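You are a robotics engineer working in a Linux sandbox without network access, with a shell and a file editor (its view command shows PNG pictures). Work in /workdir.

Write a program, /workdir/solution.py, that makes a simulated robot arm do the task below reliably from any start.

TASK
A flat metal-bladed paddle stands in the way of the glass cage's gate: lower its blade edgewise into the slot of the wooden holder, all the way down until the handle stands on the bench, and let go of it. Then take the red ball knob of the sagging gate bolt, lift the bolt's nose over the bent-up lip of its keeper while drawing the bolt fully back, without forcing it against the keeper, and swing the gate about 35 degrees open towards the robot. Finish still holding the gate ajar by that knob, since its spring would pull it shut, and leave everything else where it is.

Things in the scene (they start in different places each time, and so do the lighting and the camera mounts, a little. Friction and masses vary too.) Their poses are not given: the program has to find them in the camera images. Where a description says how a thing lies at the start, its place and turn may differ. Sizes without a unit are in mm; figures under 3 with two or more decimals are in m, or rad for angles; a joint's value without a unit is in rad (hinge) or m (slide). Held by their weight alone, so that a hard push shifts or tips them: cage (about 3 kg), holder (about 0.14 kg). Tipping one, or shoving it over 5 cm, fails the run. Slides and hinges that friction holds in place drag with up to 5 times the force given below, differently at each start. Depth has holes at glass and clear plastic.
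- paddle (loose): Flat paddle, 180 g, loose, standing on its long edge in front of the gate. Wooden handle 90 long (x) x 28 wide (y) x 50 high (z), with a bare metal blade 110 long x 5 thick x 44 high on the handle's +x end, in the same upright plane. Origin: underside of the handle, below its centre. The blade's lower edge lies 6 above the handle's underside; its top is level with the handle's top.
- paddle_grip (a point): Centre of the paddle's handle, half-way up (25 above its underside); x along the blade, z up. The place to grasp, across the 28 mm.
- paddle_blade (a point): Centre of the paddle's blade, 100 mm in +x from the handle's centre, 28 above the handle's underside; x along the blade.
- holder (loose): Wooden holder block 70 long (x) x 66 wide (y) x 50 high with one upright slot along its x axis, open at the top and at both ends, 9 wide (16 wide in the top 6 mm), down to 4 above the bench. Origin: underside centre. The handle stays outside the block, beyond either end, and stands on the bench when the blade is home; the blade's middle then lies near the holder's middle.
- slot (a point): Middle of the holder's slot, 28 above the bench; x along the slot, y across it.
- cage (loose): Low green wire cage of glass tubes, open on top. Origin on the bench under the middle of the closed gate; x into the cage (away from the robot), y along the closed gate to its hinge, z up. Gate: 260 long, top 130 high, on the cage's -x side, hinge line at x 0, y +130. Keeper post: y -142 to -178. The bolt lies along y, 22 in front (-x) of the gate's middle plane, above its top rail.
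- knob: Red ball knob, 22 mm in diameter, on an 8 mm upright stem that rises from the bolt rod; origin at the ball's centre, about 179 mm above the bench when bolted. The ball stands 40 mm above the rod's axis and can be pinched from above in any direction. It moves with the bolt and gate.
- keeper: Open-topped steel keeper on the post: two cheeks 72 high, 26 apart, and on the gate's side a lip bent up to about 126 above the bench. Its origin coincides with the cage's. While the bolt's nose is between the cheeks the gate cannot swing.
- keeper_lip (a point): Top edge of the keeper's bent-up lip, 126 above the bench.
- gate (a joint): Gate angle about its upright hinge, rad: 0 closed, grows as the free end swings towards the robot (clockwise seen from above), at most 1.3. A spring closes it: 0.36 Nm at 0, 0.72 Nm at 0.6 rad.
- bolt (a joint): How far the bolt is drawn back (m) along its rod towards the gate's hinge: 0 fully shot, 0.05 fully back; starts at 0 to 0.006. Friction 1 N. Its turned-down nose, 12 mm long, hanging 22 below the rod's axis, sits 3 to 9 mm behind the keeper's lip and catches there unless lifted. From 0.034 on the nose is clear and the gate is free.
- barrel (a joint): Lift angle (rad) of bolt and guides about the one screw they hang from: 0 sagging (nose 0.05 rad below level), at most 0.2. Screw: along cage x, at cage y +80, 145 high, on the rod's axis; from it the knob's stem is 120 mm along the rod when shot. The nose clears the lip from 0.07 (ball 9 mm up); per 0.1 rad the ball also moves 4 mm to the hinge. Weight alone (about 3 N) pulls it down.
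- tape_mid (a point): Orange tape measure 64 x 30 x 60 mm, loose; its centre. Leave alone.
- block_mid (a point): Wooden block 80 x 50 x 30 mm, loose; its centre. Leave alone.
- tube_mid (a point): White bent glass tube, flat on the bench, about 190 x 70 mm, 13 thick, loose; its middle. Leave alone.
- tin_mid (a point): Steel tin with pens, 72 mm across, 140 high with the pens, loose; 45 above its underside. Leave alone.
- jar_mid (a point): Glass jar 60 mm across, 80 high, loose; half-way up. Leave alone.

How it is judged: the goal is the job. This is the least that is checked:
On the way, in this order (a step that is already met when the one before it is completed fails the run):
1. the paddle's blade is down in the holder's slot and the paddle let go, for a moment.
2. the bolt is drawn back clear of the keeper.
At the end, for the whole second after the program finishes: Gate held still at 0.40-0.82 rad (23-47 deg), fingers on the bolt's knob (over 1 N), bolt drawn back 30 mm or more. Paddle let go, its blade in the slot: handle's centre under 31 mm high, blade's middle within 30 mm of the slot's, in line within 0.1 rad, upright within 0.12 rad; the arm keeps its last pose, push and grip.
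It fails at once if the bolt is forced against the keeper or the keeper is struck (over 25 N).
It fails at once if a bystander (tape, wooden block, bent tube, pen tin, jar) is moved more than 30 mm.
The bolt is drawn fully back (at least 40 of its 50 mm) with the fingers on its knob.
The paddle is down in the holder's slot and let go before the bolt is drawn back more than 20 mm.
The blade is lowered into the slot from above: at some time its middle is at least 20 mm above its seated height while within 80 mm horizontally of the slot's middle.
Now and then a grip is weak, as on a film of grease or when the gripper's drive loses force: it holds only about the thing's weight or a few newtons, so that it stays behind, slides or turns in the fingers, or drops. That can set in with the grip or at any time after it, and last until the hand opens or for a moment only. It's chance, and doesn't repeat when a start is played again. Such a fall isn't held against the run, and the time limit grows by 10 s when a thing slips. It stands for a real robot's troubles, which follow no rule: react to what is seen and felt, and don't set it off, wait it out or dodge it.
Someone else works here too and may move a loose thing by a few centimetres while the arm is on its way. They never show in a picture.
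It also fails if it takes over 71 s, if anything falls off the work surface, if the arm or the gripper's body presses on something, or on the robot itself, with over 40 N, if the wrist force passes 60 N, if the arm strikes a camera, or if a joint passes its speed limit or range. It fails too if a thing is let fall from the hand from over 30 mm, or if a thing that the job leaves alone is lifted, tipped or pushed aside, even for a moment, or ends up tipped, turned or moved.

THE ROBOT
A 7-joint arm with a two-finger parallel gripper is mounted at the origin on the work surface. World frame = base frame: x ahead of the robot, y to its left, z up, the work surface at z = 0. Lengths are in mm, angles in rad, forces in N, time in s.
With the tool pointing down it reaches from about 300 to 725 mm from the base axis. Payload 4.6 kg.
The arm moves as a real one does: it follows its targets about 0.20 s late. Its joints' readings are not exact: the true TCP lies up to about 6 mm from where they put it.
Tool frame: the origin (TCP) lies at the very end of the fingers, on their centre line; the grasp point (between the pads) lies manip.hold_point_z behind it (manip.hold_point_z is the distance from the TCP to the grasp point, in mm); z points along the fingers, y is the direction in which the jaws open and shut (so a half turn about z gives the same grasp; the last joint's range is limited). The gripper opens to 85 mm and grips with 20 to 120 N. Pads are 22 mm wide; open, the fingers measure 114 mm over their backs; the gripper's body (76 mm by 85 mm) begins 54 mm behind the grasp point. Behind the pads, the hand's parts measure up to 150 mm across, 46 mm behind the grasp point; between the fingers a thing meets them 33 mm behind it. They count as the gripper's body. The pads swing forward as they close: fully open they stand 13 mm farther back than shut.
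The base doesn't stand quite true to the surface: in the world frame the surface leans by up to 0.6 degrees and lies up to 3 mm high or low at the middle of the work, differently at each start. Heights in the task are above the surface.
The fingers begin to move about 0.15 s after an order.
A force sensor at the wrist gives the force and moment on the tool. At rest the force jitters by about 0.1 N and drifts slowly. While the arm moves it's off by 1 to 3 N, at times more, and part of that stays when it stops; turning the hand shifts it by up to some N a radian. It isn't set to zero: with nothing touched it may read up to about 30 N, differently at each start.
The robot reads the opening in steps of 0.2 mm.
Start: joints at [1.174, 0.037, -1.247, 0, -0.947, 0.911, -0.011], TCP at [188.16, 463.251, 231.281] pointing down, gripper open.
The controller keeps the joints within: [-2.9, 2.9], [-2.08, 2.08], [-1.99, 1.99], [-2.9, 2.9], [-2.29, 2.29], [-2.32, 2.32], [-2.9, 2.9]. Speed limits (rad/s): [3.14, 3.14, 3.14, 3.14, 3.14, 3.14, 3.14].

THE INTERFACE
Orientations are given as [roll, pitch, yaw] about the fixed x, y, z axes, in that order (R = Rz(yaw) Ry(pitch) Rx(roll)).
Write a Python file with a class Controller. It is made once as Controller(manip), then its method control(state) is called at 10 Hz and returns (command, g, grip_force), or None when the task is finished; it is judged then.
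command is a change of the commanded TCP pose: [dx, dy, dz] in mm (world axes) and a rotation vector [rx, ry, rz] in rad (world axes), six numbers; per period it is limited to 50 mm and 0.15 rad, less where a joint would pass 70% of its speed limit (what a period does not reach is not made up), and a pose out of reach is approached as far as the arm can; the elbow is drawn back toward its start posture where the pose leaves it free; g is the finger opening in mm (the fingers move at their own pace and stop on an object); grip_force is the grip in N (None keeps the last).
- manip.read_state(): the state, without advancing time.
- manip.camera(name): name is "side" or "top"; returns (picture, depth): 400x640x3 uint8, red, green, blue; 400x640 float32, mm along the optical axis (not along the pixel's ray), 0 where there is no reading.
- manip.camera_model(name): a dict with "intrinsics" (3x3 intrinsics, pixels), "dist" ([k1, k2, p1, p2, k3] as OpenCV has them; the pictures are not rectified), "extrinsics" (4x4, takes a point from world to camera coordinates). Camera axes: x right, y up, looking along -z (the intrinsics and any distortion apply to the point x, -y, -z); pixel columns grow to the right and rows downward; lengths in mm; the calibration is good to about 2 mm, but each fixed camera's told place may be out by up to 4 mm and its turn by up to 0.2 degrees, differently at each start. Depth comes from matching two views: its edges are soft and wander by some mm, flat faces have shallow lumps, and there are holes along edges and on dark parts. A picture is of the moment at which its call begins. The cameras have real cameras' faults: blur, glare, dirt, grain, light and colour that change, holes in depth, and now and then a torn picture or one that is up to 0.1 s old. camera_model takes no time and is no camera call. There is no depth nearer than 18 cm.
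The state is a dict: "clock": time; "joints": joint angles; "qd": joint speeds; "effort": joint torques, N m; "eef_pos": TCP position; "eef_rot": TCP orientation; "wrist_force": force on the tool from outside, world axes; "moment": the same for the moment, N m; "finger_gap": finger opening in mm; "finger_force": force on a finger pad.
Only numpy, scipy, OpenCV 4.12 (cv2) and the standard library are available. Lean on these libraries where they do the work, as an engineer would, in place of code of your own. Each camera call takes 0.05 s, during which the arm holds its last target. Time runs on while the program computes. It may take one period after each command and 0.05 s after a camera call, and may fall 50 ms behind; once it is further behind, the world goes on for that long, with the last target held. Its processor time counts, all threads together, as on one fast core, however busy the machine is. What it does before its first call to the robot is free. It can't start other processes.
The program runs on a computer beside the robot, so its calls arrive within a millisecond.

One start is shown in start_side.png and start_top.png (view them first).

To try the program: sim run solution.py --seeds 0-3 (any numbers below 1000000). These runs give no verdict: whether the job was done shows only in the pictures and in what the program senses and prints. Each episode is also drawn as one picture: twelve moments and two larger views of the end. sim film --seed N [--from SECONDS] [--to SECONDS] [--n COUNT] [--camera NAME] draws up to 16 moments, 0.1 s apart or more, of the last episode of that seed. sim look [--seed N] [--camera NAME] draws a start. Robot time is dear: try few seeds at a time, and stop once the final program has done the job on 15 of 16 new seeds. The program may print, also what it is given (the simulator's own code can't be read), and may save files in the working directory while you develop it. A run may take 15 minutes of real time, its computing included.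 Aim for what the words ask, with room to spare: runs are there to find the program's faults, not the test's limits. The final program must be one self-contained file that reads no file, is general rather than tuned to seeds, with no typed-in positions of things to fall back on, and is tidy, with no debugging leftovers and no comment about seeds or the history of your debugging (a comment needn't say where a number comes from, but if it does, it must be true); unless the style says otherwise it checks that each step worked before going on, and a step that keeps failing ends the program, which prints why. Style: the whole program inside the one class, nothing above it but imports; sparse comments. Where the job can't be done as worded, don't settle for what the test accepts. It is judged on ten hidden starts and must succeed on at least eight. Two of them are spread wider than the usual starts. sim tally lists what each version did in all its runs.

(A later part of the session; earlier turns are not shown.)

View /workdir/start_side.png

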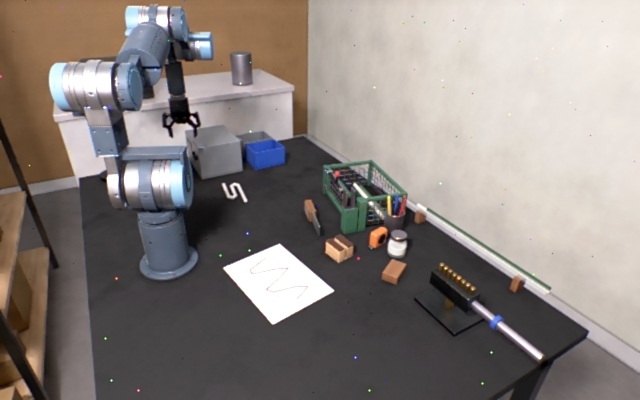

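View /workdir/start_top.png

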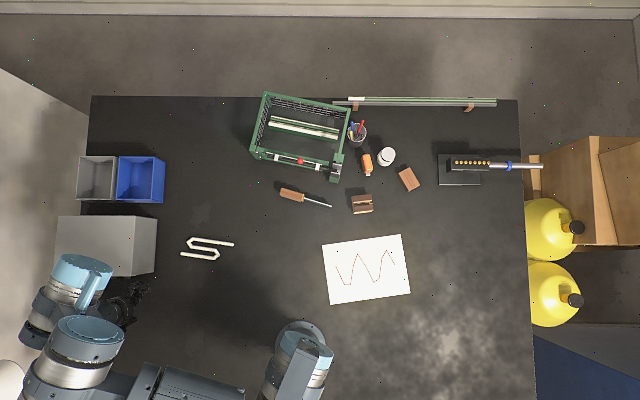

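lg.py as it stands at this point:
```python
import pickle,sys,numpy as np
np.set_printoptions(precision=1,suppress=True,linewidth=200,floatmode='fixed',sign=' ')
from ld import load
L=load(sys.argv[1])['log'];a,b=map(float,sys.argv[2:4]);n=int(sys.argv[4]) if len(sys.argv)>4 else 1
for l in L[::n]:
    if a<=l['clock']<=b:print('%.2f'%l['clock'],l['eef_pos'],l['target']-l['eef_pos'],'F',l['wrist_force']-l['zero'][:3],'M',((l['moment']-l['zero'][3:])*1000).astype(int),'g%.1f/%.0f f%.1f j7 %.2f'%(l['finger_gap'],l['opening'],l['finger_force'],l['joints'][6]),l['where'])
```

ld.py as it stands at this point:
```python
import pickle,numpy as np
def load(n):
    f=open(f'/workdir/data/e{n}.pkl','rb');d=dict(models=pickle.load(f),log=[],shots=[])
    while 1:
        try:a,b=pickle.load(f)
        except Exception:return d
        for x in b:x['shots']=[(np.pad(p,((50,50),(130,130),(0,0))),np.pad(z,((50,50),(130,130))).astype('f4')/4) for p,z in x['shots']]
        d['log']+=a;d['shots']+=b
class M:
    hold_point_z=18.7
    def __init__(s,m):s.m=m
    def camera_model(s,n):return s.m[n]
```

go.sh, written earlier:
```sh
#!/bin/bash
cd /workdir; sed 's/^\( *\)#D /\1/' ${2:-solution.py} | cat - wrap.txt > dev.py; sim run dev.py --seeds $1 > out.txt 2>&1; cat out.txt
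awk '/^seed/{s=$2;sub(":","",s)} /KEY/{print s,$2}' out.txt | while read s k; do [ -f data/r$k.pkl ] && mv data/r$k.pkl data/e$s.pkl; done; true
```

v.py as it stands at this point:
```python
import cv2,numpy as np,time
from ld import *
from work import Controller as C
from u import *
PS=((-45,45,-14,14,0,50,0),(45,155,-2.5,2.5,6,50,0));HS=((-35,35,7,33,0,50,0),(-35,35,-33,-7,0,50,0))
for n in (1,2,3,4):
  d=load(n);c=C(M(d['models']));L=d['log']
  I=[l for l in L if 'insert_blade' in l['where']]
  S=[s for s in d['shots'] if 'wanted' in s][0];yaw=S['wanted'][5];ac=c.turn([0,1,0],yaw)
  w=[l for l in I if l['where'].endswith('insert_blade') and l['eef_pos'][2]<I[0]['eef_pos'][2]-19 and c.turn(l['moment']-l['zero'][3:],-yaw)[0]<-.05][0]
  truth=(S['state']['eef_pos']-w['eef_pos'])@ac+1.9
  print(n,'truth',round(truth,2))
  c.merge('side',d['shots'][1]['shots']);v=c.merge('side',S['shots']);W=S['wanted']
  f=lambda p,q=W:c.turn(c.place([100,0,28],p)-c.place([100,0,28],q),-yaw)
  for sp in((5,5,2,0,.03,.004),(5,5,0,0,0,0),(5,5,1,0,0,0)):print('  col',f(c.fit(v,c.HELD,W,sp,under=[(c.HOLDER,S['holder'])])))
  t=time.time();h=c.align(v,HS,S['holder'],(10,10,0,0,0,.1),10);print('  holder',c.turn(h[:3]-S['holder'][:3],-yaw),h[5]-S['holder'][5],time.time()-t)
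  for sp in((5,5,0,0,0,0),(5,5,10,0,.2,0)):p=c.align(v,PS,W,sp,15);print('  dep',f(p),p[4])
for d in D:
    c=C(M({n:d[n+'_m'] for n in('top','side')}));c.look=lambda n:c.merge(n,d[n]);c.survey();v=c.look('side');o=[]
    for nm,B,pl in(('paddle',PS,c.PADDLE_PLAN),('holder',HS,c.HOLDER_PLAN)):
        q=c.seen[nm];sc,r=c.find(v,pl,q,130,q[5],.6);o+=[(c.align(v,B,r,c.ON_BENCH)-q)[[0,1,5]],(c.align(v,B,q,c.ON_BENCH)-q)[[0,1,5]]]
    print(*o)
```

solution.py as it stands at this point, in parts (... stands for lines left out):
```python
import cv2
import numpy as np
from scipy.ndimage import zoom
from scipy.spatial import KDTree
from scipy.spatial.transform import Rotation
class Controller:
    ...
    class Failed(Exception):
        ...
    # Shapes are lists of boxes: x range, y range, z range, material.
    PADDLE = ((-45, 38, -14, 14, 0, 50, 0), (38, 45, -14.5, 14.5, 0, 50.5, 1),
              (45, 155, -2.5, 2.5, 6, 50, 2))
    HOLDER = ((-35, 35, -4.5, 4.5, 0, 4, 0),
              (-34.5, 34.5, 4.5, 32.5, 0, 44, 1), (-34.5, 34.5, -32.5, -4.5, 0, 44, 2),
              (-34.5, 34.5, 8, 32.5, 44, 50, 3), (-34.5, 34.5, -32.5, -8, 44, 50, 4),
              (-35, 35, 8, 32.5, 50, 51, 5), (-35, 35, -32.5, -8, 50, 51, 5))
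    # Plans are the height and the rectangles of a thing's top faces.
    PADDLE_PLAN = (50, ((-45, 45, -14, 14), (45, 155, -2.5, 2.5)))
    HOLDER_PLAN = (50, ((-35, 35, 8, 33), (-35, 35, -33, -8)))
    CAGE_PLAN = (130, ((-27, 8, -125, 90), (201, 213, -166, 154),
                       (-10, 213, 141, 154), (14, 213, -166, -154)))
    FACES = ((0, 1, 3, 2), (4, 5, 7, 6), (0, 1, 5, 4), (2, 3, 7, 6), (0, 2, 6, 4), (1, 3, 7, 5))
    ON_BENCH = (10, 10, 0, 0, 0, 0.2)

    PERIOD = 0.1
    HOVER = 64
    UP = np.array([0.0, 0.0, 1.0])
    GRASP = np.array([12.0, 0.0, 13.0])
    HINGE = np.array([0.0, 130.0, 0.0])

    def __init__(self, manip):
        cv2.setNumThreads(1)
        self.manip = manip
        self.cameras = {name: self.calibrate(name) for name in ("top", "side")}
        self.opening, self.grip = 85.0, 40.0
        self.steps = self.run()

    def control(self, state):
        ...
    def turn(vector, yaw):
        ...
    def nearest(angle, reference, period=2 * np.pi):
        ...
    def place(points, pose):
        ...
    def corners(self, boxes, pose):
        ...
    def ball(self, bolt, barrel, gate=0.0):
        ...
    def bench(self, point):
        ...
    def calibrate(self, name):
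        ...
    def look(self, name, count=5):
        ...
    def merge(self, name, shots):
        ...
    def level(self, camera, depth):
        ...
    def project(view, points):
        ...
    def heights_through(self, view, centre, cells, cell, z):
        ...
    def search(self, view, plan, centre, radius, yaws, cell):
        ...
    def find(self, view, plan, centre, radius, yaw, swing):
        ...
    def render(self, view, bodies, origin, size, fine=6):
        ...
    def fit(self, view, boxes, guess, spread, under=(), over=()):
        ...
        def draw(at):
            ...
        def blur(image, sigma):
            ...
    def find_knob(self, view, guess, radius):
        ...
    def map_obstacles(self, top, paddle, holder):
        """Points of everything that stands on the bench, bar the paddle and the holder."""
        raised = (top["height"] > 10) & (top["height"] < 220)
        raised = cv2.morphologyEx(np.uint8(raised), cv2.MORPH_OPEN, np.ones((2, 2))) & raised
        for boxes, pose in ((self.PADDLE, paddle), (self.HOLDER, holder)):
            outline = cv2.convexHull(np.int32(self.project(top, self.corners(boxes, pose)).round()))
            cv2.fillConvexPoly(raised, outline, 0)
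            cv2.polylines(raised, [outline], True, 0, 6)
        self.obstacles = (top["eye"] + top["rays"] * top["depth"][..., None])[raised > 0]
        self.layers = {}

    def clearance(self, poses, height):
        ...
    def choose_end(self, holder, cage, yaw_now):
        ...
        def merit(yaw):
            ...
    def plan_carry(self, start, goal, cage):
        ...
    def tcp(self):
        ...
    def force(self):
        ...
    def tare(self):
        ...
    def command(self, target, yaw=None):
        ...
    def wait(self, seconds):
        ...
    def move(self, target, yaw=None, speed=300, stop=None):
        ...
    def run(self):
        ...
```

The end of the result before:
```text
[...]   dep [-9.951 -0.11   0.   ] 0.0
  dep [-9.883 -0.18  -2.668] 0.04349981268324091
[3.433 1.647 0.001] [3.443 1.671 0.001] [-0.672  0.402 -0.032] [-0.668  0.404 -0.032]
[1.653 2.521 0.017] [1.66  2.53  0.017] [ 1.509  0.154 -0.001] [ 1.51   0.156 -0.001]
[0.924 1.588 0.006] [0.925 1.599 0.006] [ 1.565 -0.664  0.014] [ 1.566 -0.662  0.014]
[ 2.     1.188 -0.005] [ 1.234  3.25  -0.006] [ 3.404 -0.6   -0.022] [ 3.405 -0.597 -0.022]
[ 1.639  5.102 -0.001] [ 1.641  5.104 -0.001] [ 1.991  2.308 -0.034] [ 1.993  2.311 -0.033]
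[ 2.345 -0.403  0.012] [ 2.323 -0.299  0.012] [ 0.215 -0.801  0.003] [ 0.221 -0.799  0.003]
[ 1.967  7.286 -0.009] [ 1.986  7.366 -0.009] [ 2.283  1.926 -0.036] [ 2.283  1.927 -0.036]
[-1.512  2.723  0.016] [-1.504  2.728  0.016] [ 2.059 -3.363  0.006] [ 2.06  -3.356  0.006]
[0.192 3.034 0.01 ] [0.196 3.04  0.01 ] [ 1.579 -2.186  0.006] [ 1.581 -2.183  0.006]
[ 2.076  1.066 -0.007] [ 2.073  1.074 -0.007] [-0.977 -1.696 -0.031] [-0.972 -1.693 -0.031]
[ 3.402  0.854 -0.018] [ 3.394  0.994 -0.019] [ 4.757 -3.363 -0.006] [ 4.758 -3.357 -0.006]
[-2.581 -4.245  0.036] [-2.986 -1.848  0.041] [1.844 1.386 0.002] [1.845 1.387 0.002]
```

```bash
cd /workdir; python3 lg.py 3 11.9 13.6 4 | cut -c1-60; python3 lg.py 2 24.7 26.5 4 | cut -c1-60
python3 - <<'E'
import re
s=open('work.py').read()
def sub(name,new):
    global s
    m=re.search(r'    def %s\(.*?(?=\n    (def |@|# ----)|\Z)'%name,s,re.S);s=s[:m.start()]+new+s[m.end():]
s=s.replace("    # Plans are","""    # Plainer shapes for the depth picture.
    PADDLE_HULL = ((-45, 45, -14, 14, 0, 50), (45, 155, -2.5, 2.5, 6, 50))
    HOLDER_HULL = ((-35, 35, 7, 33, 0, 50), (-35, 35, -33, -7, 0, 50))
    # Plans are""")
s=s.replace("""((-27, 8, -125, 90), (201, 213, -166, 154),
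                       (-10, 213, 141, 154), (14, 213, -166, -154)))""","""((-28, 7, -126, 89), (200, 212, -167, 153),
                       (-11, 212, 140, 153), (13, 212, -167, -155)))""")
s=s.replace("box[:6].reshape","box.reshape").replace("def align(self, view, boxes, guess, spread, reach=25):","def align(self, view, boxes, guess, spread, reach, keep=True):").replace("axis=1) < 220]","axis=1) < 220) & keep]").replace('view["points"][np.linalg','view["points"][(np.linalg')
sub('locate','''    def locate(self, name, view, plan, least, *where):
        score, pose = self.find(view, plan, *where)
        #D print(' locate', name, round(score, 2), end=';')
        if score < least:
            raise self.Failed(f"cannot find the {name}")
        return pose
''')
sub('survey','''    def survey(self):
        """Find everything with both cameras while the arm is out of the way.

        world holds the best estimate of each thing, seen where the side camera puts it.
        """
        top, side = self.look("top"), self.look("side")
        ahead = np.array([450.0, 0.0])
        self.cage = self.locate("cage", top, self.CAGE_PLAN, 0.4, ahead, 600, 0, np.pi / 2)
        knob = self.find_knob(top, self.place(self.ball(25, 0), self.cage), 15)
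        self.bolt = np.clip(self.unplace(knob, self.cage)[1] - self.ball(0, 0)[1], 0, 50)
        if self.world:
            loose = dict(top, height=np.where(self.clutter, np.float32(0), top["height"]))
            last = self.world["holder"]
            holder = self.locate("holder", top, self.HOLDER_PLAN, 0.3, last, 80, last[5], 0.6)
            paddle = self.locate("paddle", loose, self.PADDLE_PLAN, 0.5, ahead, 600, 0, np.pi)
        else:
            front = self.place([-120, 0, 0], self.cage)
            holder = self.locate("holder", top, self.HOLDER_PLAN, 0.5, ahead, 650, 0, np.pi / 2)
            paddle = self.locate("paddle", top, self.PADDLE_PLAN, 0.5, front, 200, 0, np.pi)
        paddle = self.fit(top, self.PADDLE, paddle, self.ON_BENCH, under=[(self.HOLDER, holder)])
        holder = self.fit(top, self.HOLDER, holder, self.ON_BENCH, over=[(self.PADDLE, paddle)])
        self.seen = dict(paddle=self.fit(side, self.PADDLE, paddle, self.ON_BENCH),
                         holder=self.fit(side, self.HOLDER, holder, self.ON_BENCH),
                         knob=self.find_knob(side, knob, 8))
        self.world = {name: 0.6 * pose + 0.4 * self.seen[name]
                      for name, pose in (("paddle", paddle), ("holder", holder), ("knob", knob))}
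        self.seen["paddle"] = self.align(side, self.PADDLE_HULL, paddle, self.ON_BENCH, 25)
        self.map_obstacles(top, paddle, holder)
        #D print(' survey', round(self.bolt, 1), self.cage[[0, 1, 5]], paddle[[0, 1, 5]], holder[[0, 1, 5]], (self.seen['holder'] - holder)[[0, 1, 5]])
''')
sub('follow','''    def follow(self, name, pose, tolerance):
        """Take over a fresh side-camera pose if the thing has been moved."""
        change = pose - self.seen[name]
        #D print(' follow', name, change[[0, 1, 5]])
        moved = np.linalg.norm(change * [1, 1, 0, 0, 0, 70]) > tolerance
        if moved:
            self.seen[name], self.world[name] = pose, self.world[name] + change
        return moved
''')
s=s.replace('''- self.seen["knob"]) > 5:''','''- self.seen["knob"]) > 9:''').replace('''- self.seen["knob"])\n''','''- self.seen["knob"], end=';')\n''')
s=s.replace("        self.layers = {}\n","        self.clutter = cv2.dilate(raised, np.ones((3, 3))) > 0\n        self.layers = {}\n").replace("        self.steps = self.run()","        self.world = {}\n        self.steps = self.run()")
sub('move','''    def pace(self, *legs):
        """Shares of a move, period by period; each leg is (length, top speed, acceleration)."""
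        cruise = max(abs(length) / speed for length, speed, _ in legs)
        squared = max(abs(length) / acceleration for length, _, acceleration in legs)
        cruise = max(cruise, np.sqrt(squared), self.PERIOD)
        spans = np.maximum(np.ceil(np.array([cruise, squared / cruise]) / self.PERIOD), 1)
        steps = np.convolve(*(np.ones(int(span)) for span in spans))
        return np.cumsum(steps) / steps.sum()

    def move(self, target, yaw=None, speed=300, limit=15, check=None):
        """Straight move that gives up on meeting a force over the limit."""
        start, start_yaw = self.target, self.yaw
        swing = 0 if yaw is None else yaw - start_yaw
        length = np.linalg.norm(target - start)
        for share in self.pace((length, speed, 700), (swing, 1.0, 2.5)):
            yield self.command(start + share * (target - start), start_yaw + share * swing)
            if self.force @ (start - target) > limit * length:
                yield self.command(self.tcp + 3 * (start - target) / length)
                raise self.Failed("the hand met something on its way")
            if check:
                check()
''')
sub('travel','''    def travel(self, point, yaw):
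        """Take the empty hand over everything, round the base, to a place above the point."""
        yield from self.move(self.above(self.target, self.CRUISE))
        start, end = (np.array([np.hypot(*p[:2]), np.arctan2(p[1], p[0]), y])
                      for p, y in ((self.target, self.yaw), (point, yaw)))
        out, around, swing = end - start
        length = np.hypot(out, around * max(start[0], end[0]))
        for share in self.pace((length, 440, 900), (swing, 1.3, 3), (swing - around, 1.7, 4)):
            radius, azimuth, yaw = start + share * (end - start)
            yield self.command(self.above(self.turn([radius, 0, 0], azimuth), self.CRUISE), yaw)
''')
s=s.replace('''            if not self.follow("paddle", self.locate("paddle", side, last, 140, last[5], 0.6)):''','''            rough = self.locate("paddle", side, self.PADDLE_PLAN, 0.25, last, 140, last[5], 0.6)
            if not self.follow("paddle", self.align(side, self.PADDLE_HULL, rough, self.ON_BENCH, 25), 6):''')
s=s.replace("paddle[2] + self.twist, speed=140, limit=10)","paddle[2] + self.twist, speed=200, limit=10)").replace("self.hand_on(paddle, 0), speed=50, limit=6)","self.hand_on(paddle, 30), speed=30, limit=5)\n        yield from self.move(self.hand_on(paddle, 0), speed=60, limit=5)").replace("stop[2] + self.twist, speed=200,","stop[2] + self.twist, speed=250,")
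sub('aim_blade','''    def sight_holder(self, side, held):
        """The holder's pose in a side view with the paddle hanging over it."""
        last = self.seen["holder"]
        low = side["points"][:, 2] < 56
        rough = self.locate("holder", side, self.HOLDER_PLAN, 0.15, last, 70, last[5], 0.5)
        solid = self.align(side, self.HOLDER_HULL, rough, self.ON_BENCH, 25, low)
        solid = self.align(side, self.HOLDER_HULL, solid, self.ON_BENCH, 10, low)
        start = last if np.linalg.norm(solid[:2] - last[:2]) < 7 else solid
        return solid, self.fit(side, self.HOLDER, start, self.ON_BENCH, over=[(self.HELD, held)])

    def aim_blade(self):
        """Line the blade up with the slot as the side camera sees them both."""
        for attempt in range(4):
            seat = self.seat(self.world["holder"])
            yield from self.move(self.hand_on(seat, self.HOVER), seat[2] + self.twist, speed=120,
                                 limit=10, check=self.check_paddle)
            yield from self.settle()
            side, last = self.look("side"), self.seen["holder"]
            held = np.r_[last[:3] + self.turn([-100, 0, self.HOVER], seat[2]), 0, 0, seat[2]]
            solid, holder = self.sight_holder(side, held)
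            if not self.follow("holder", holder, 5):
                break
        else:
            raise self.Failed("the holder does not keep still")
        blade = (self.unplace(side["points"], held)[:, 0] > 55) & (side["points"][:, 2] > 58)
        free = self.align(side, self.PADDLE_HULL[1:], held, (6, 6, 10, 0, 0.2, 0), 25, blade)
        sag = (self.place([100, 0, 28], held) - self.place([100, 0, 28], free))[2]
        #D print(' sag', round(sag, 1), round(free[4], 3), np.array(self.support(side, held)))
        if abs(sag) > 8 or abs(free[4]) > 0.12 or min(self.support(side, free)) < 0.5:
            raise self.Failed("the paddle has slipped in the fingers")
        by_depth = self.align(side, self.PADDLE_HULL[1:], held, (6, 6, 0, 0, 0, 0), 18, blade) - solid
        by_colour = self.fit(side, self.HELD, np.r_[free[:2], held[2:]], (6, 6, 0, 0, 0, 0),
                             under=[(self.HOLDER, holder)]) - (holder if attempt else last)
        miss = (by_depth + by_colour)[:2] / 2 + self.turn([100, 0, 0], seat[2])[:2]
        #D print(' miss', *[self.turn(b[:3], -seat[2])[:2] + [100, 0] for b in (by_depth, by_colour)])
        #D self.shots[-1].update(holder=holder, wanted=held, world=self.world['holder'])
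        yield from self.move(self.target - [*miss, 13], check=self.check_paddle)
        yield from self.settle()
''')
sub('insert_blade','''    def side_push(self):
        """Sideways force on the blade, from the moment, which is the finer measure."""
        return self.turn(self.state["moment"] - self.zero[3:], self.twist - self.yaw)[0] / self.LEVER

    def find_wall(self, way):
        """Edge the blade sideways; returns where it meets the holder, or None."""
        across = self.turn([0, way, 0], self.yaw - self.twist)
        for _ in range(21):
            yield self.command(self.target + 0.6 * across)
            self.check_paddle()
            if way * self.side_push() < -0.25:
                return self.tcp
        return None

    def insert_blade(self):
        """Lower the blade; if it lands on the ledge in the slot's mouth, centre it by touch."""
        across = self.turn([0, 1, 0], self.yaw - self.twist)
        aim, floor = self.target, self.bench(self.target) + self.GRASP[2]
        yield from self.tare()
        strays = [-8, 8]
        for way in (1, -1, 1, -1, 0):
            if not (yield from self.probe(-self.UP, self.target[2] - floor - 29, 10, 2, self.check_paddle)):
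                break
            #D print(' BLOCKED', self.tcp[2] - floor, self.turn(self.force, self.twist - self.yaw))
            if not way or not strays:
                raise self.Failed("the blade does not enter the slot")
            yield from self.move(self.target + 2.5 * self.UP)
            yield from self.wait(0.4)
            wall = yield from self.find_wall(way)
            #D print(' wall', wall if wall is None else (wall - aim) @ across, self.turn(self.state['moment'] - self.zero[3:], self.twist - self.yaw))
            middle = aim + strays.pop() * across if wall is None else wall - 5.3 * way * across
            yield from self.move(np.append(middle[:2], self.target[2]))
            yield from self.wait(0.3)
        #W yield from self.wait(0.4); p0 = self.tcp; t0 = self.target
        #W w = yield from self.find_wall(1); print(' TRUE OFFSET', 2.2 - (w - p0) @ across, 'from aim', 2.2 - (w - aim) @ across); yield self.command(np.append((w - 2 * across)[:2], t0[2]))
        landed = yield from self.probe(-self.UP, self.target[2] - floor - 5, 22, 4, self.check_paddle)
        if not landed:
            landed = yield from self.probe(-self.UP, 14, 6, 4, self.check_paddle)
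        #D print(' landed', landed, round(self.tcp[2] - floor, 1), self.force, self.state['clock'])
        if not landed or self.tcp[2] - floor > 14:
            raise self.Failed("the handle does not come down on the bench")
''')
s=s.replace("    HOVER = 64\n","    LEVER = 0.19  # m, wrist sensor to the held blade\n    HOVER = 64\n")
sub('recover','''    def set_down(self):
        """Stand the held paddle on the nearest free piece of bench."""
        heading, holder = self.yaw - self.twist, self.world["holder"]
        here = np.append((self.target - self.turn(self.GRASP, heading))[:2], heading)
        spots = here + [self.turn([r, 0, 0], a) for r in range(0, 200, 20) for a in np.arange(0, 6.2, 0.4)]
        gap = self.turn((holder[:3] - spots) * [1, 1, 0], -heading)
        gap = np.hypot(gap[:, 0] - np.clip(gap[:, 0], -45, 155), gap[:, 1])
        reach = np.linalg.norm(spots[:, :2], axis=1)
        spot = spots[np.argmax((self.clearance(spots, 0) > 12) & (gap > 75) & (abs(reach - 510) < 190))]
        height = self.target[2] - self.hand_on(here, 0)[2]
        if (spot != here).any():
            height = max(height, self.HOVER)
            yield from self.move(self.hand_on(here, height), speed=60)
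            yield from self.move(self.hand_on(spot, height), speed=120)
        yield from self.probe(-self.UP, height + 2, 22, 4)

    def recover(self):
        """Let go safely and clear the cameras' view."""
        if self.holding and self.state["finger_gap"] > 20:
            yield from self.set_down()
        yield from self.release(50)
        yield from self.travel(*self.home)
        yield from self.settle()
''')
s=s.replace('''        self.home = self.target = self.tcp
        self.yaw = float(self.state["eef_rot"][2])''','''        self.home = self.target, self.yaw = self.tcp, float(self.state["eef_rot"][2])''')
s=s.replace('''        yield from self.move(origin + self.turn(self.ball(bolt, self.LIFT), yaw), speed=18, limit=14,
                             check=self.check_knob)
        yield from self.wait(0.2)
''','''        rise = origin + self.turn(self.ball(bolt, self.LIFT), yaw) - self.target
        height = np.linalg.norm(rise)
        if (yield from self.probe(rise / height, height, 14, 12, self.check_knob)):
            origin = self.target - self.turn(self.ball(bolt, 0.2), yaw)
        yield from self.wait(0.1)
''')
s=s.replace("self.force, self.support(self.look('side', 3), self.seen['paddle'] + [0, 0, height, 0, 0, 0]))","self.force)").replace("print(' stowed', along, across, skew, paddle[2])","print(' stowed', np.array([along, across, skew]))").replace("print(' touch', push, side, twist, offset, (self.tcp - knob) @ inward - reach + 11)","print(' touch', np.array([push, side, twist, offset, (self.tcp - knob) @ inward - reach + 11]))").replace("height, stops)\n","height, len(stops), end=';')\n")
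open('work.py','w').write(s)
E
sed -i "s/sed 's\/^\\\\( \*\\\\)#D \/\\\\1\/'/sed \"s\/^\\\\( *\\\\)#[D\$X] \/\\\\1\/\"/" go.sh; cat go.sh; X=W ./go.sh 5-8
```

```text
12.22 [ 536.7 -140.7   71.1] [ 11.5 -82.3  -0.2] F [-0.7 -0.
12.62 [ 551.8 -247.8   71.3] [  7.9 -53.9  -0.3] F [-0.0 -0.
13.03 [ 560.5 -310.5   71.2] [  2.0 -10.5  -0.2] F [ 0.6 -0.
13.43 [ 562.5 -320.4   71.3] [-0.6  3.4 -0.3] F [-0.3  0.1 -
24.97 [ 438.3 -277.5   76.7] [ -0.1 -51.3  -0.2] F [ 0.1  1.
25.37 [ 438.1 -333.6   76.4] [ 0.1 -5.6  0.0] F [-0.5 -0.3 -
26.13 [ 438.5 -339.2   76.5] [12.1 -6.6 -0.1] F [-0.2  0.4 -
#!/bin/bash
cd /workdir; sed "s/^\( *\)#[D$X] /\1/" ${2:-work.py} | cat - wrap.txt > dev.py; sim run dev.py --seeds $1 > out.txt 2>&1; cat out.txt
awk '/^seed/{s=$2;sub(":","",s)} /KEY/{print s,$2}' out.txt | while read s k; do [ -f data/r$k.pkl ] && mv data/r$k.pkl data/e$s.pkl; done; true
seed 5: ran (40.02 s, 0.72 s of it while the program computed)
  peaks (forces smoothed over 0.04 s; joint_speed as a share of its limit): {'wrist_N': 22.57, 'joint_speed': 0.4}
  printed:
    KEY 679914
     locate cage 0.62; locate holder 0.76; locate paddle 0.78; survey 3.4 [541.835 259.981   0.349] [417.586 196.005  -1.491] [ 359.197 -252.452    1.361] [-1.963 -1.628  0.002]
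     stowed [355.201   7.976   0.289]
     knob [1.345 3.517 0.   ]; locate paddle 0.54; follow paddle [-0.263 -1.272  0.005]
     carry 64 1; lifted [ 0.476 -0.077 -1.745]
     locate holder 0.47; follow holder [ 2.056 -2.227 -0.035]
     sag 5.6 0.03 [1. 1.]
     miss [-4.568  2.992] [8.15  1.477]
     TRUE OFFSET 0.4256780494566119 from aim 0.3631377158935245
     landed True 1.3 [-4.856 -0.167 21.465] 17.5167
     support [np.float64(1.0), np.float64(1.0)]
     stowed [-0.464  3.936 -0.038]
     knob [-0.79   0.132  0.   ]; touch [-4.666 -0.165  0.019  3.087  1.162]
     raised [-0.54  -1.526 -5.057]
     drawn 50.44719737905035 [ -0.694 -10.429  -1.494]
     ajar [ 6.274 -3.097  1.664] 18.745 49.78653073310852
seed 6: ran (43.45 s, 0.75 s of it while the program computed)
  peaks (forces smoothed over 0.04 s; joint_speed as a share of its limit): {'wrist_N': 25.52, 'joint_speed': 0.31}
  printed:
    KEY 857653
     locate cage 0.62; locate holder 0.78; locate paddle 0.61; survey 4.5 [525.52   74.63    0.109] [417.797  65.68   -1.564] [ 492.512 -450.67    -1.284] [2.356 3.481 0.01 ]
     stowed [-419.024   48.743   -0.286]
     knob [ 0.697 -3.581  0.   ]; locate paddle 0.61; follow paddle [ 0.624  0.699 -0.007]
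     carry 64 2; lifted [ 0.407  0.081 -2.105]
     locate holder 0.44; follow holder [ 0.216  0.062 -0.002]
     sag 1.0 0.03 [1. 1.]
     miss [-1.001 -0.267] [-0.95   2.997]
     TRUE OFFSET 0.6243086371673348 from aim 0.5015390169765199
     landed True -1.2 [-1.896  0.368 11.714] 20.05
     support [np.float64(1.0), np.float64(1.0)]
     stowed [ 3.817 -0.859 -0.011]
     knob [-0.526 -3.011  0.   ]; touch [-4.954 -0.717  0.016 -0.446 -0.691]
     raised [ 1.129 -1.338 -5.199]
     drawn 51.88649916145472 [  0.133 -13.382   0.411]
     ajar [ 6.216 -1.35   2.273] 18.908 49.7245717048645
seed 7: ran (45.33 s, 0.68 s of it while the program computed)
  peaks (forces smoothed over 0.04 s; joint_speed as a share of its limit): {'wrist_N': 17.9, 'joint_speed': 0.5}
  printed:
    KEY 670670
     locate cage 0.6; locate holder 0.75; locate paddle 0.83; survey 2.3 [577.482 271.243   0.059] [447.839 286.641  -1.329] [ 602.83  -270.836    1.385] [-3.973  5.568  0.019]
     stowed [426.427 210.113   0.421]
     knob [-0.381 -0.549  0.   ]; locate paddle 0.45; follow paddle [ 0.28   0.768 -0.011]
     carry 64 2; lifted [ 0.09  -0.176 -1.416]
     locate holder 0.39; follow holder [ 3.55   6.183 -0.02 ]
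     locate holder 0.41; follow holder [ 1.02   0.254 -0.014]
     sag 3.7 0.058 [1. 1.]
     miss [-8.606  0.624] [ 3.178 -0.115]
     BLOCKED 36.77295419506598 [-0.902 -1.822 10.734]
     wall 2.3032851684774815 [-0.086 -0.003 -0.022]
     TRUE OFFSET -0.1489807780237049 from aim 2.7803860875216366
     landed True -0.3 [-5.746 -3.198 15.126] 22.2333
     support [np.float64(1.0), np.float64(1.0)]
     stowed [-6.352  0.087  0.005]
     knob [-0.229 -0.704  0.   ]; touch [-4.812  0.742 -0.002  3.538  2.113]
     raised [ 1.172  0.294 -6.335]
     drawn 52.39815158004538 [  0.848 -12.196  -0.501]
     ajar [ 7.381 -0.986  2.38 ] 18.908 49.82347905635834
seed 8: ran (44.34 s, 0.69 s of it while the program computed)
  peaks (forces smoothed over 0.04 s; joint_speed as a share of its limit): {'wrist_N': 21.23, 'joint_speed': 0.32}; upsets: ['holder was moved 16 mm at 11.4 s']
  printed:
    KEY 985557
     locate cage 0.59; locate holder 0.76; locate paddle 0.77; survey 2.6 [591.355 183.763   0.329] [492.76  131.143  -1.32 ] [ 406.276 -312.355    1.379] [-2.173 -4.658 -0.009]
     stowed [361.7   -42.153   0.443]
     knob [3.365 1.821 0.   ]; locate paddle 0.44; follow paddle [ 0.79  -0.349 -0.007]
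     carry 64 1; lifted [ 0.356  0.158 -1.534]
     locate holder 0.42; follow holder [ 9.821 12.39   0.007]
     locate holder 0.49; follow holder [ 0.164  1.351 -0.006]
     sag 3.0 0.049 [1. 1.]
     miss [-1.934  3.553] [-9.214  2.55 ]
     TRUE OFFSET 0.5682902517892294 from aim 0.496965339218965
     landed True 0.2 [-5.677  2.403 20.813] 19.7417
     support [np.float64(1.0), np.float64(1.0)]
     stowed [-5.444  3.208 -0.014]
     knob [0.38  0.057 0.   ]; touch [-5.367 -1.164  0.047  3.328  1.946]
     raised [-0.388 -2.106 -4.173]
     drawn 52.32841510333584 [ -0.025 -12.194   0.319]
     ajar [ 3.948 -4.239  1.805] 18.745 49.78079617023468
seed 5 drawn, picture: /workdir/pics/film_23_5.png
seed 6 drawn, picture: /workdir/pics/film_23_6.png
seed 7 drawn, picture: /workdir/pics/film_23_7.png
seed 8 drawn, picture: /workdir/pics/film_23_8.png
4 run
```

View /workdir/pics/film_23_7.png

```bash
cd /workdir; cat > tm.py <<'E'
import sys,itertools
from ld import *
L=load(sys.argv[1])['log'];k=int(sys.argv[2]) if len(sys.argv)>2 else 3
for w,g in itertools.groupby(L,lambda l:'/'.join(l['where'].split('/')[:k])):
    g=list(g);print('%.1f'%g[0]['clock'],w,len(g),'maxF %.1f'%max(np.linalg.norm(l['wrist_force']-l['zero'][:3]) for l in g))
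E
python3 tm.py 6; X=W ./go.sh 9-13
```

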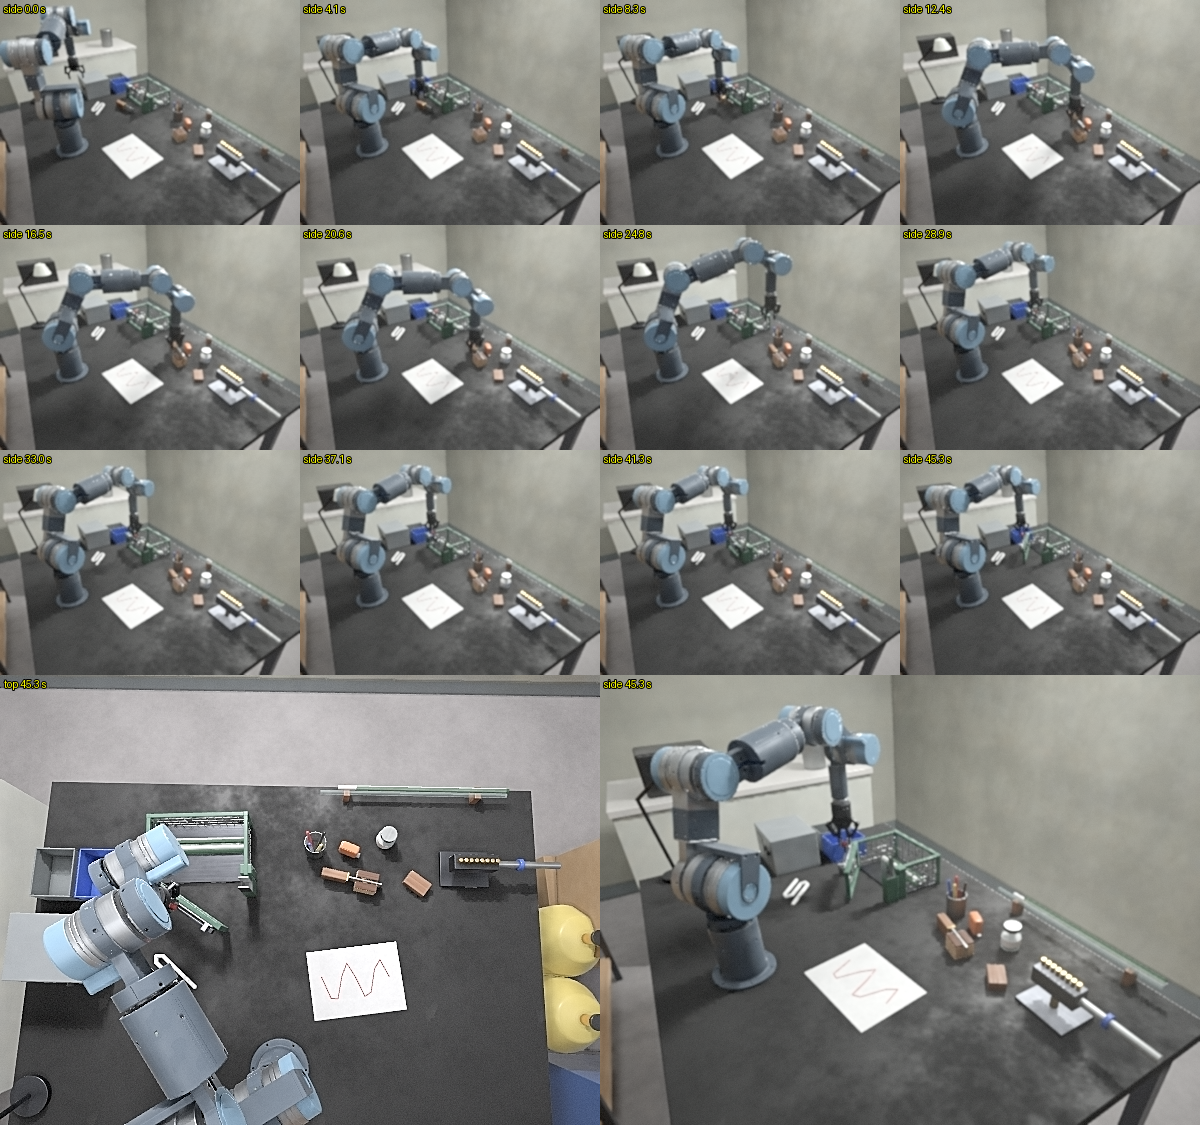

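```text
0.1 stow_paddle/pick_paddle/travel 27 maxF 3.8
3.8 stow_paddle/pick_paddle/move 10 maxF 3.2
4.8 stow_paddle/pick_paddle/settle 4 maxF 2.4
5.2 stow_paddle/pick_paddle/tare 2 maxF 2.4
5.6 stow_paddle/pick_paddle/move 16 maxF 1.0
7.2 stow_paddle/pick_paddle/settle 3 maxF 0.7
7.5 stow_paddle/pick_paddle/pinch 12 maxF 21.4
8.7 stow_paddle/carry_paddle/move 8 maxF 2.8
9.5 stow_paddle/carry_paddle/settle 3 maxF 2.6
9.8 stow_paddle/carry_paddle/move 28 maxF 3.2
12.6 stow_paddle/aim_blade/move 1 maxF 3.3
12.7 stow_paddle/aim_blade/settle 3 maxF 2.6
13.0 stow_paddle/aim_blade/move 3 maxF 2.6
13.8 stow_paddle/aim_blade/settle 3 maxF 2.6
14.1 stow_paddle/insert_blade/tare 2 maxF 2.5
14.2 stow_paddle/insert_blade/probe 23 maxF 0.6
16.6 stow_paddle/insert_blade/wait 4 maxF 0.6
16.9 stow_paddle/insert_blade/find_wall 5 maxF 0.6
17.4 stow_paddle/insert_blade 1 maxF 0.7
17.6 stow_paddle/insert_blade/probe 25 maxF 7.2
20.1 stow_paddle/release/wait 5 maxF 11.9
20.6 stow_paddle/move 12 maxF 3.3
21.8 open_gate/take_knob/travel 28 maxF 4.1
24.8 open_gate/take_knob/settle 3 maxF 3.3
25.1 open_gate/take_knob/tare 2 maxF 3.2
25.4 open_gate/take_knob/move 14 maxF 0.9
26.9 open_gate/take_knob/settle 3 maxF 0.8
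27.1 open_gate/take_knob/tare 2 maxF 0.3
27.4 open_gate/take_knob/probe 18 maxF 3.1
29.1 open_gate/take_knob/feel 4 maxF 6.2
29.6 open_gate/take_knob/move 4 maxF 4.6
29.9 open_gate/take_knob/pinch 12 maxF 3.9
31.1 open_gate/draw_bolt/probe 12 maxF 5.8
32.4 open_gate/draw_bolt/wait 1 maxF 5.2
32.5 open_gate/draw_bolt 47 maxF 13.4
37.1 open_gate/draw_bolt/wait 2 maxF 14.1
37.4 open_gate/draw_bolt 10 maxF 9.3
38.4 open_gate/swing_gate 33 maxF 7.3
41.6 open_gate/swing_gate/feel 3 maxF 6.8
42.0  1 maxF 6.8
seed 9: ran (47.16 s, 1.31 s of it while the program computed)
  peaks (forces smoothed over 0.04 s; joint_speed as a share of its limit): {'wrist_N': 23.25, 'joint_speed': 0.37}; upsets: ['holder was moved 22 mm at 11.3 s']
  printed:
    KEY 571252
     locate cage 0.58; locate holder 0.81; locate paddle 0.85; survey 3.6 [630.169 162.013   0.389] [513.974 140.535  -0.932] [ 404.828 -377.44     1.213] [-8.027  2.152  0.031]
     stowed [467.436  -9.713   0.992]
     knob [0.304 0.599 0.   ]; locate paddle 0.43; follow paddle [ 0.515 -1.743  0.006]
     carry 64 1; lifted [-0.093 -0.355 -2.279]
     locate holder 0.6; follow holder [-18.207 -10.836  -0.014]
     locate holder 0.51; follow holder [ 0.721 -0.028 -0.008]
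     sag 6.2 0.049 [1. 1.]
     miss [-1.768  6.172] [3.799 2.244]
     TRUE OFFSET -0.08439131447887327 from aim -0.16699852298983098
     landed True 1.1 [-1.938  5.86  15.811] 19.5333
     support [np.float64(1.0), np.float64(1.0)]
     stowed [ 1.255  6.659 -0.058]
    Trying again at 21.1 s: the paddle does not stand in the slot
     locate cage 0.59; locate holder 0.56; locate paddle 0.62; survey 3.2 [630.169 162.013   0.389] [ 422.486 -290.21    -1.92 ] [ 385.569 -387.466    1.231] [-3.631  4.001 -0.032]
     stowed [1.976 0.413 0.005]
     knob [0.912 0.907 0.   ]; touch [-4.055 -1.195  0.014 -3.865 -1.179]
     raised [ 2.253  0.696 -6.016]
     drawn 50.93841825752396 [ -1.17  -11.252  -0.954]
     ajar [ 4.147 -4.492  2.186] 18.908 49.72139239311218
seed 10: ran (41.48 s, 0.68 s of it while the program computed)
  peaks (forces smoothed over 0.04 s; joint_speed as a share of its limit): {'wrist_N': 22.67, 'joint_speed': 0.35}
  printed:
    KEY 950056
     locate cage 0.62; locate holder 0.78; locate paddle 0.76; survey 6.9 [648.685 116.257  -0.101] [521.223  92.251  -1.463] [ 451.334 -231.427    1.443] [-0.748  6.892 -0.028]
     stowed [231.241 -48.295   0.25 ]
     knob [0.831 1.621 0.   ]; locate paddle 0.53; follow paddle [ 0.51  -1.32  -0.006]
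     carry 64 2; lifted [-0.067  0.152 -2.023]
     locate holder 0.41; follow holder [-0.01  -0.705  0.016]
     sag 6.7 0.052 [1. 1.]
     miss [-8.368 -1.733] [ 3.169 -0.487]
     TRUE OFFSET 2.1815159532845385 from aim 2.0870789265266825
     landed True 1.3 [-5.304  1.051 18.873] 18.2833
     support [np.float64(1.0), np.float64(1.0)]
     stowed [-5.812  3.467 -0.01 ]
     knob [0.057 1.284 0.   ]; touch [-5.118  0.557 -0.019 -1.063 -0.814]
     raised [ 0.966  1.161 -6.239]
     drawn 52.307708236481034 [ -1.53  -11.88   -0.387]
     ajar [ 5.687 -2.919  2.421] 18.745 49.86868679523468
seed 11: ran (67.72 s, 1.42 s of it while the program computed)
  peaks (forces smoothed over 0.04 s; joint_speed as a share of its limit): {'wrist_N': 51.61, 'joint_speed': 0.34}
  printed:
    KEY 509870
     locate cage 0.64; locate holder 0.74; locate paddle 0.75; survey 3.0 [587.73  246.176   0.129] [450.519 254.687  -1.673] [ 492.138 -405.893   -1.578] [ 3.93  -1.021  0.038]
     stowed [-563.625  -46.631   -0.113]
     knob [-0.195 -0.641  0.   ]; locate paddle 0.6; follow paddle [  0.635 -16.867  -0.011]
     knob [0.452 0.03  0.   ]; locate paddle 0.62; follow paddle [-0.162 16.018  0.011]
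     knob [-0.158 -0.228  0.   ]; locate paddle 0.64; follow paddle [ 1.323 -0.174 -0.011]
     carry 64 1; lifted [ 0.162  0.287 -1.974]
     locate holder 0.32; follow holder [ 0.114 -0.639  0.012]
     sag 12.2 0.072 [1.    0.933]
    Trying again at 13.7 s: the paddle has slipped in the fingers
     locate cage 0.62; locate holder 0.74; locate paddle 0.81; survey 3.0 [587.73  246.176   0.129] [ 569.953 -306.681   -1.556] [ 492.17  -405.75    -1.579] [ 3.606 -0.646  0.047]
     stowed [ 1.823 79.756  0.001]
     knob [1.358 1.651 0.   ]; locate paddle 0.5; follow paddle [ 0.184 -0.327 -0.002]
     carry 64 1; lifted [ 0.205  0.2   -2.182]
     locate holder 0.37; follow holder [-39.332  -1.929  -0.023]
     locate holder 0.39; follow holder [39.73   2.125  0.018]
     locate holder 0.38; follow holder [ 0.228 -0.011 -0.   ]
     sag 4.6 -0.016 [1. 1.]
     miss [ 0.752 -0.548] [-0.269 -1.658]
     TRUE OFFSET 1.0507353366495833 from aim 0.9355104588744036
     landed True 0.3 [-4.241  2.737 15.908] 43.2167
     support [np.float64(1.0), np.float64(1.0)]
     stowed [-1.084 -0.139 -0.04 ]
     knob [-0.103 -0.078  0.   ]; touch [-4.882  0.5    0.003  3.265  2.933]
     raised [ 0.07  -2.617 -4.49 ]
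     drawn 53.03259958201265 [  0.957 -10.563  -0.837]
     ajar [ 6.767 -0.945 -0.734] 18.745 49.388832449913025
seed 12: ran (40.57 s, 0.67 s of it while the program computed)
  peaks (forces smoothed over 0.04 s; joint_speed as a share of its limit): {'wrist_N': 17.08, 'joint_speed': 0.32}
  printed:
    KEY 794261
     locate cage 0.66; locate holder 0.8; locate paddle 0.74; survey 6.2 [601.631 237.699   0.039] [474.232 201.526  -1.774] [ 512.363 -319.987   -1.537] [-1.96   5.949  0.035]
     stowed [-424.119  -40.493   -0.249]
     knob [-0.037 -0.21   0.   ]; locate paddle 0.65; follow paddle [-0.362 -0.936  0.001]
     carry 64 2; lifted [-0.095  0.021 -1.429]
     locate holder 0.38; follow holder [0.509 0.598 0.007]
     sag 2.3 0.004 [1. 1.]
     miss [-4.933 -1.708] [-2.839 -0.521]
     TRUE OFFSET 2.017041991703066 from aim 1.9112988854233324
     landed True 0.3 [-4.892 -0.659 17.244] 18.4667
     support [np.float64(1.0), np.float64(1.0)]
     stowed [ 7.754 -1.48  -0.012]
     knob [-0.105  0.279  0.   ]; touch [-4.244  0.281 -0.02  -2.959 -0.288]
     raised [ 1.245 -3.392 -3.92 ]
     drawn 52.38079712835889 [  1.005 -11.666   0.206]
     ajar [ 6.078 -1.15  -0.936] 18.908 49.57197368144989
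seed 13: ran (43.19 s, 0.74 s of it while the program computed)
  peaks (forces smoothed over 0.04 s; joint_speed as a share of its limit): {'wrist_N': 22.71, 'joint_speed': 0.4}; upsets: ['holder was moved 32 mm at 11.6 s']
  printed:
    KEY 603682
     locate cage 0.6; locate holder 0.79; locate paddle 0.71; survey 5.0 [649.407  99.876  -0.141] [516.879 144.361  -2.01 ] [ 590.298 -202.053   -1.31 ] [-3.604  1.403 -0.009]
     stowed [-275.834  -48.076   -0.693]
     knob [ 0.463 -0.749  0.   ]; locate paddle 0.57; follow paddle [-1.373  0.268 -0.028]
     carry 160 3; lifted [-0.164  0.421 -2.088]
     locate holder 0.45; follow holder [-17.861 -28.62    0.033]
     locate holder 0.42; follow holder [ 0.246  0.612 -0.   ]
     sag 5.0 0.0 [1. 1.]
     miss [ 0.471 -2.367] [-0.174  2.081]
     TRUE OFFSET 1.0360858329055704 from aim 0.8762122445613201
     landed True 0.6 [-2.49  -1.68  11.417] 21.5917
     support [np.float64(1.0), np.float64(1.0)]
     stowed [ 4.773 -0.027  0.011]
     knob [ 0.514 -0.845  0.   ]; touch [-4.633  0.088 -0.022 -4.272 -0.662]
     raised [ 1.778 -0.332 -5.869]
     drawn 51.24356990543465 [-1.627 -9.933 -1.932]
     ajar [ 3.973 -4.418  2.507] 18.745 49.83165800571442
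seed 9 drawn, picture: /workdir/pics/film_28_9.png
seed 10 drawn, picture: /workdir/pics/film_28_10.png
seed 11 drawn, picture: /workdir/pics/film_28_11.png
seed 12 drawn, picture: /workdir/pics/film_28_12.png
seed 13 drawn, picture: /workdir/pics/film_28_13.png
5 run
```

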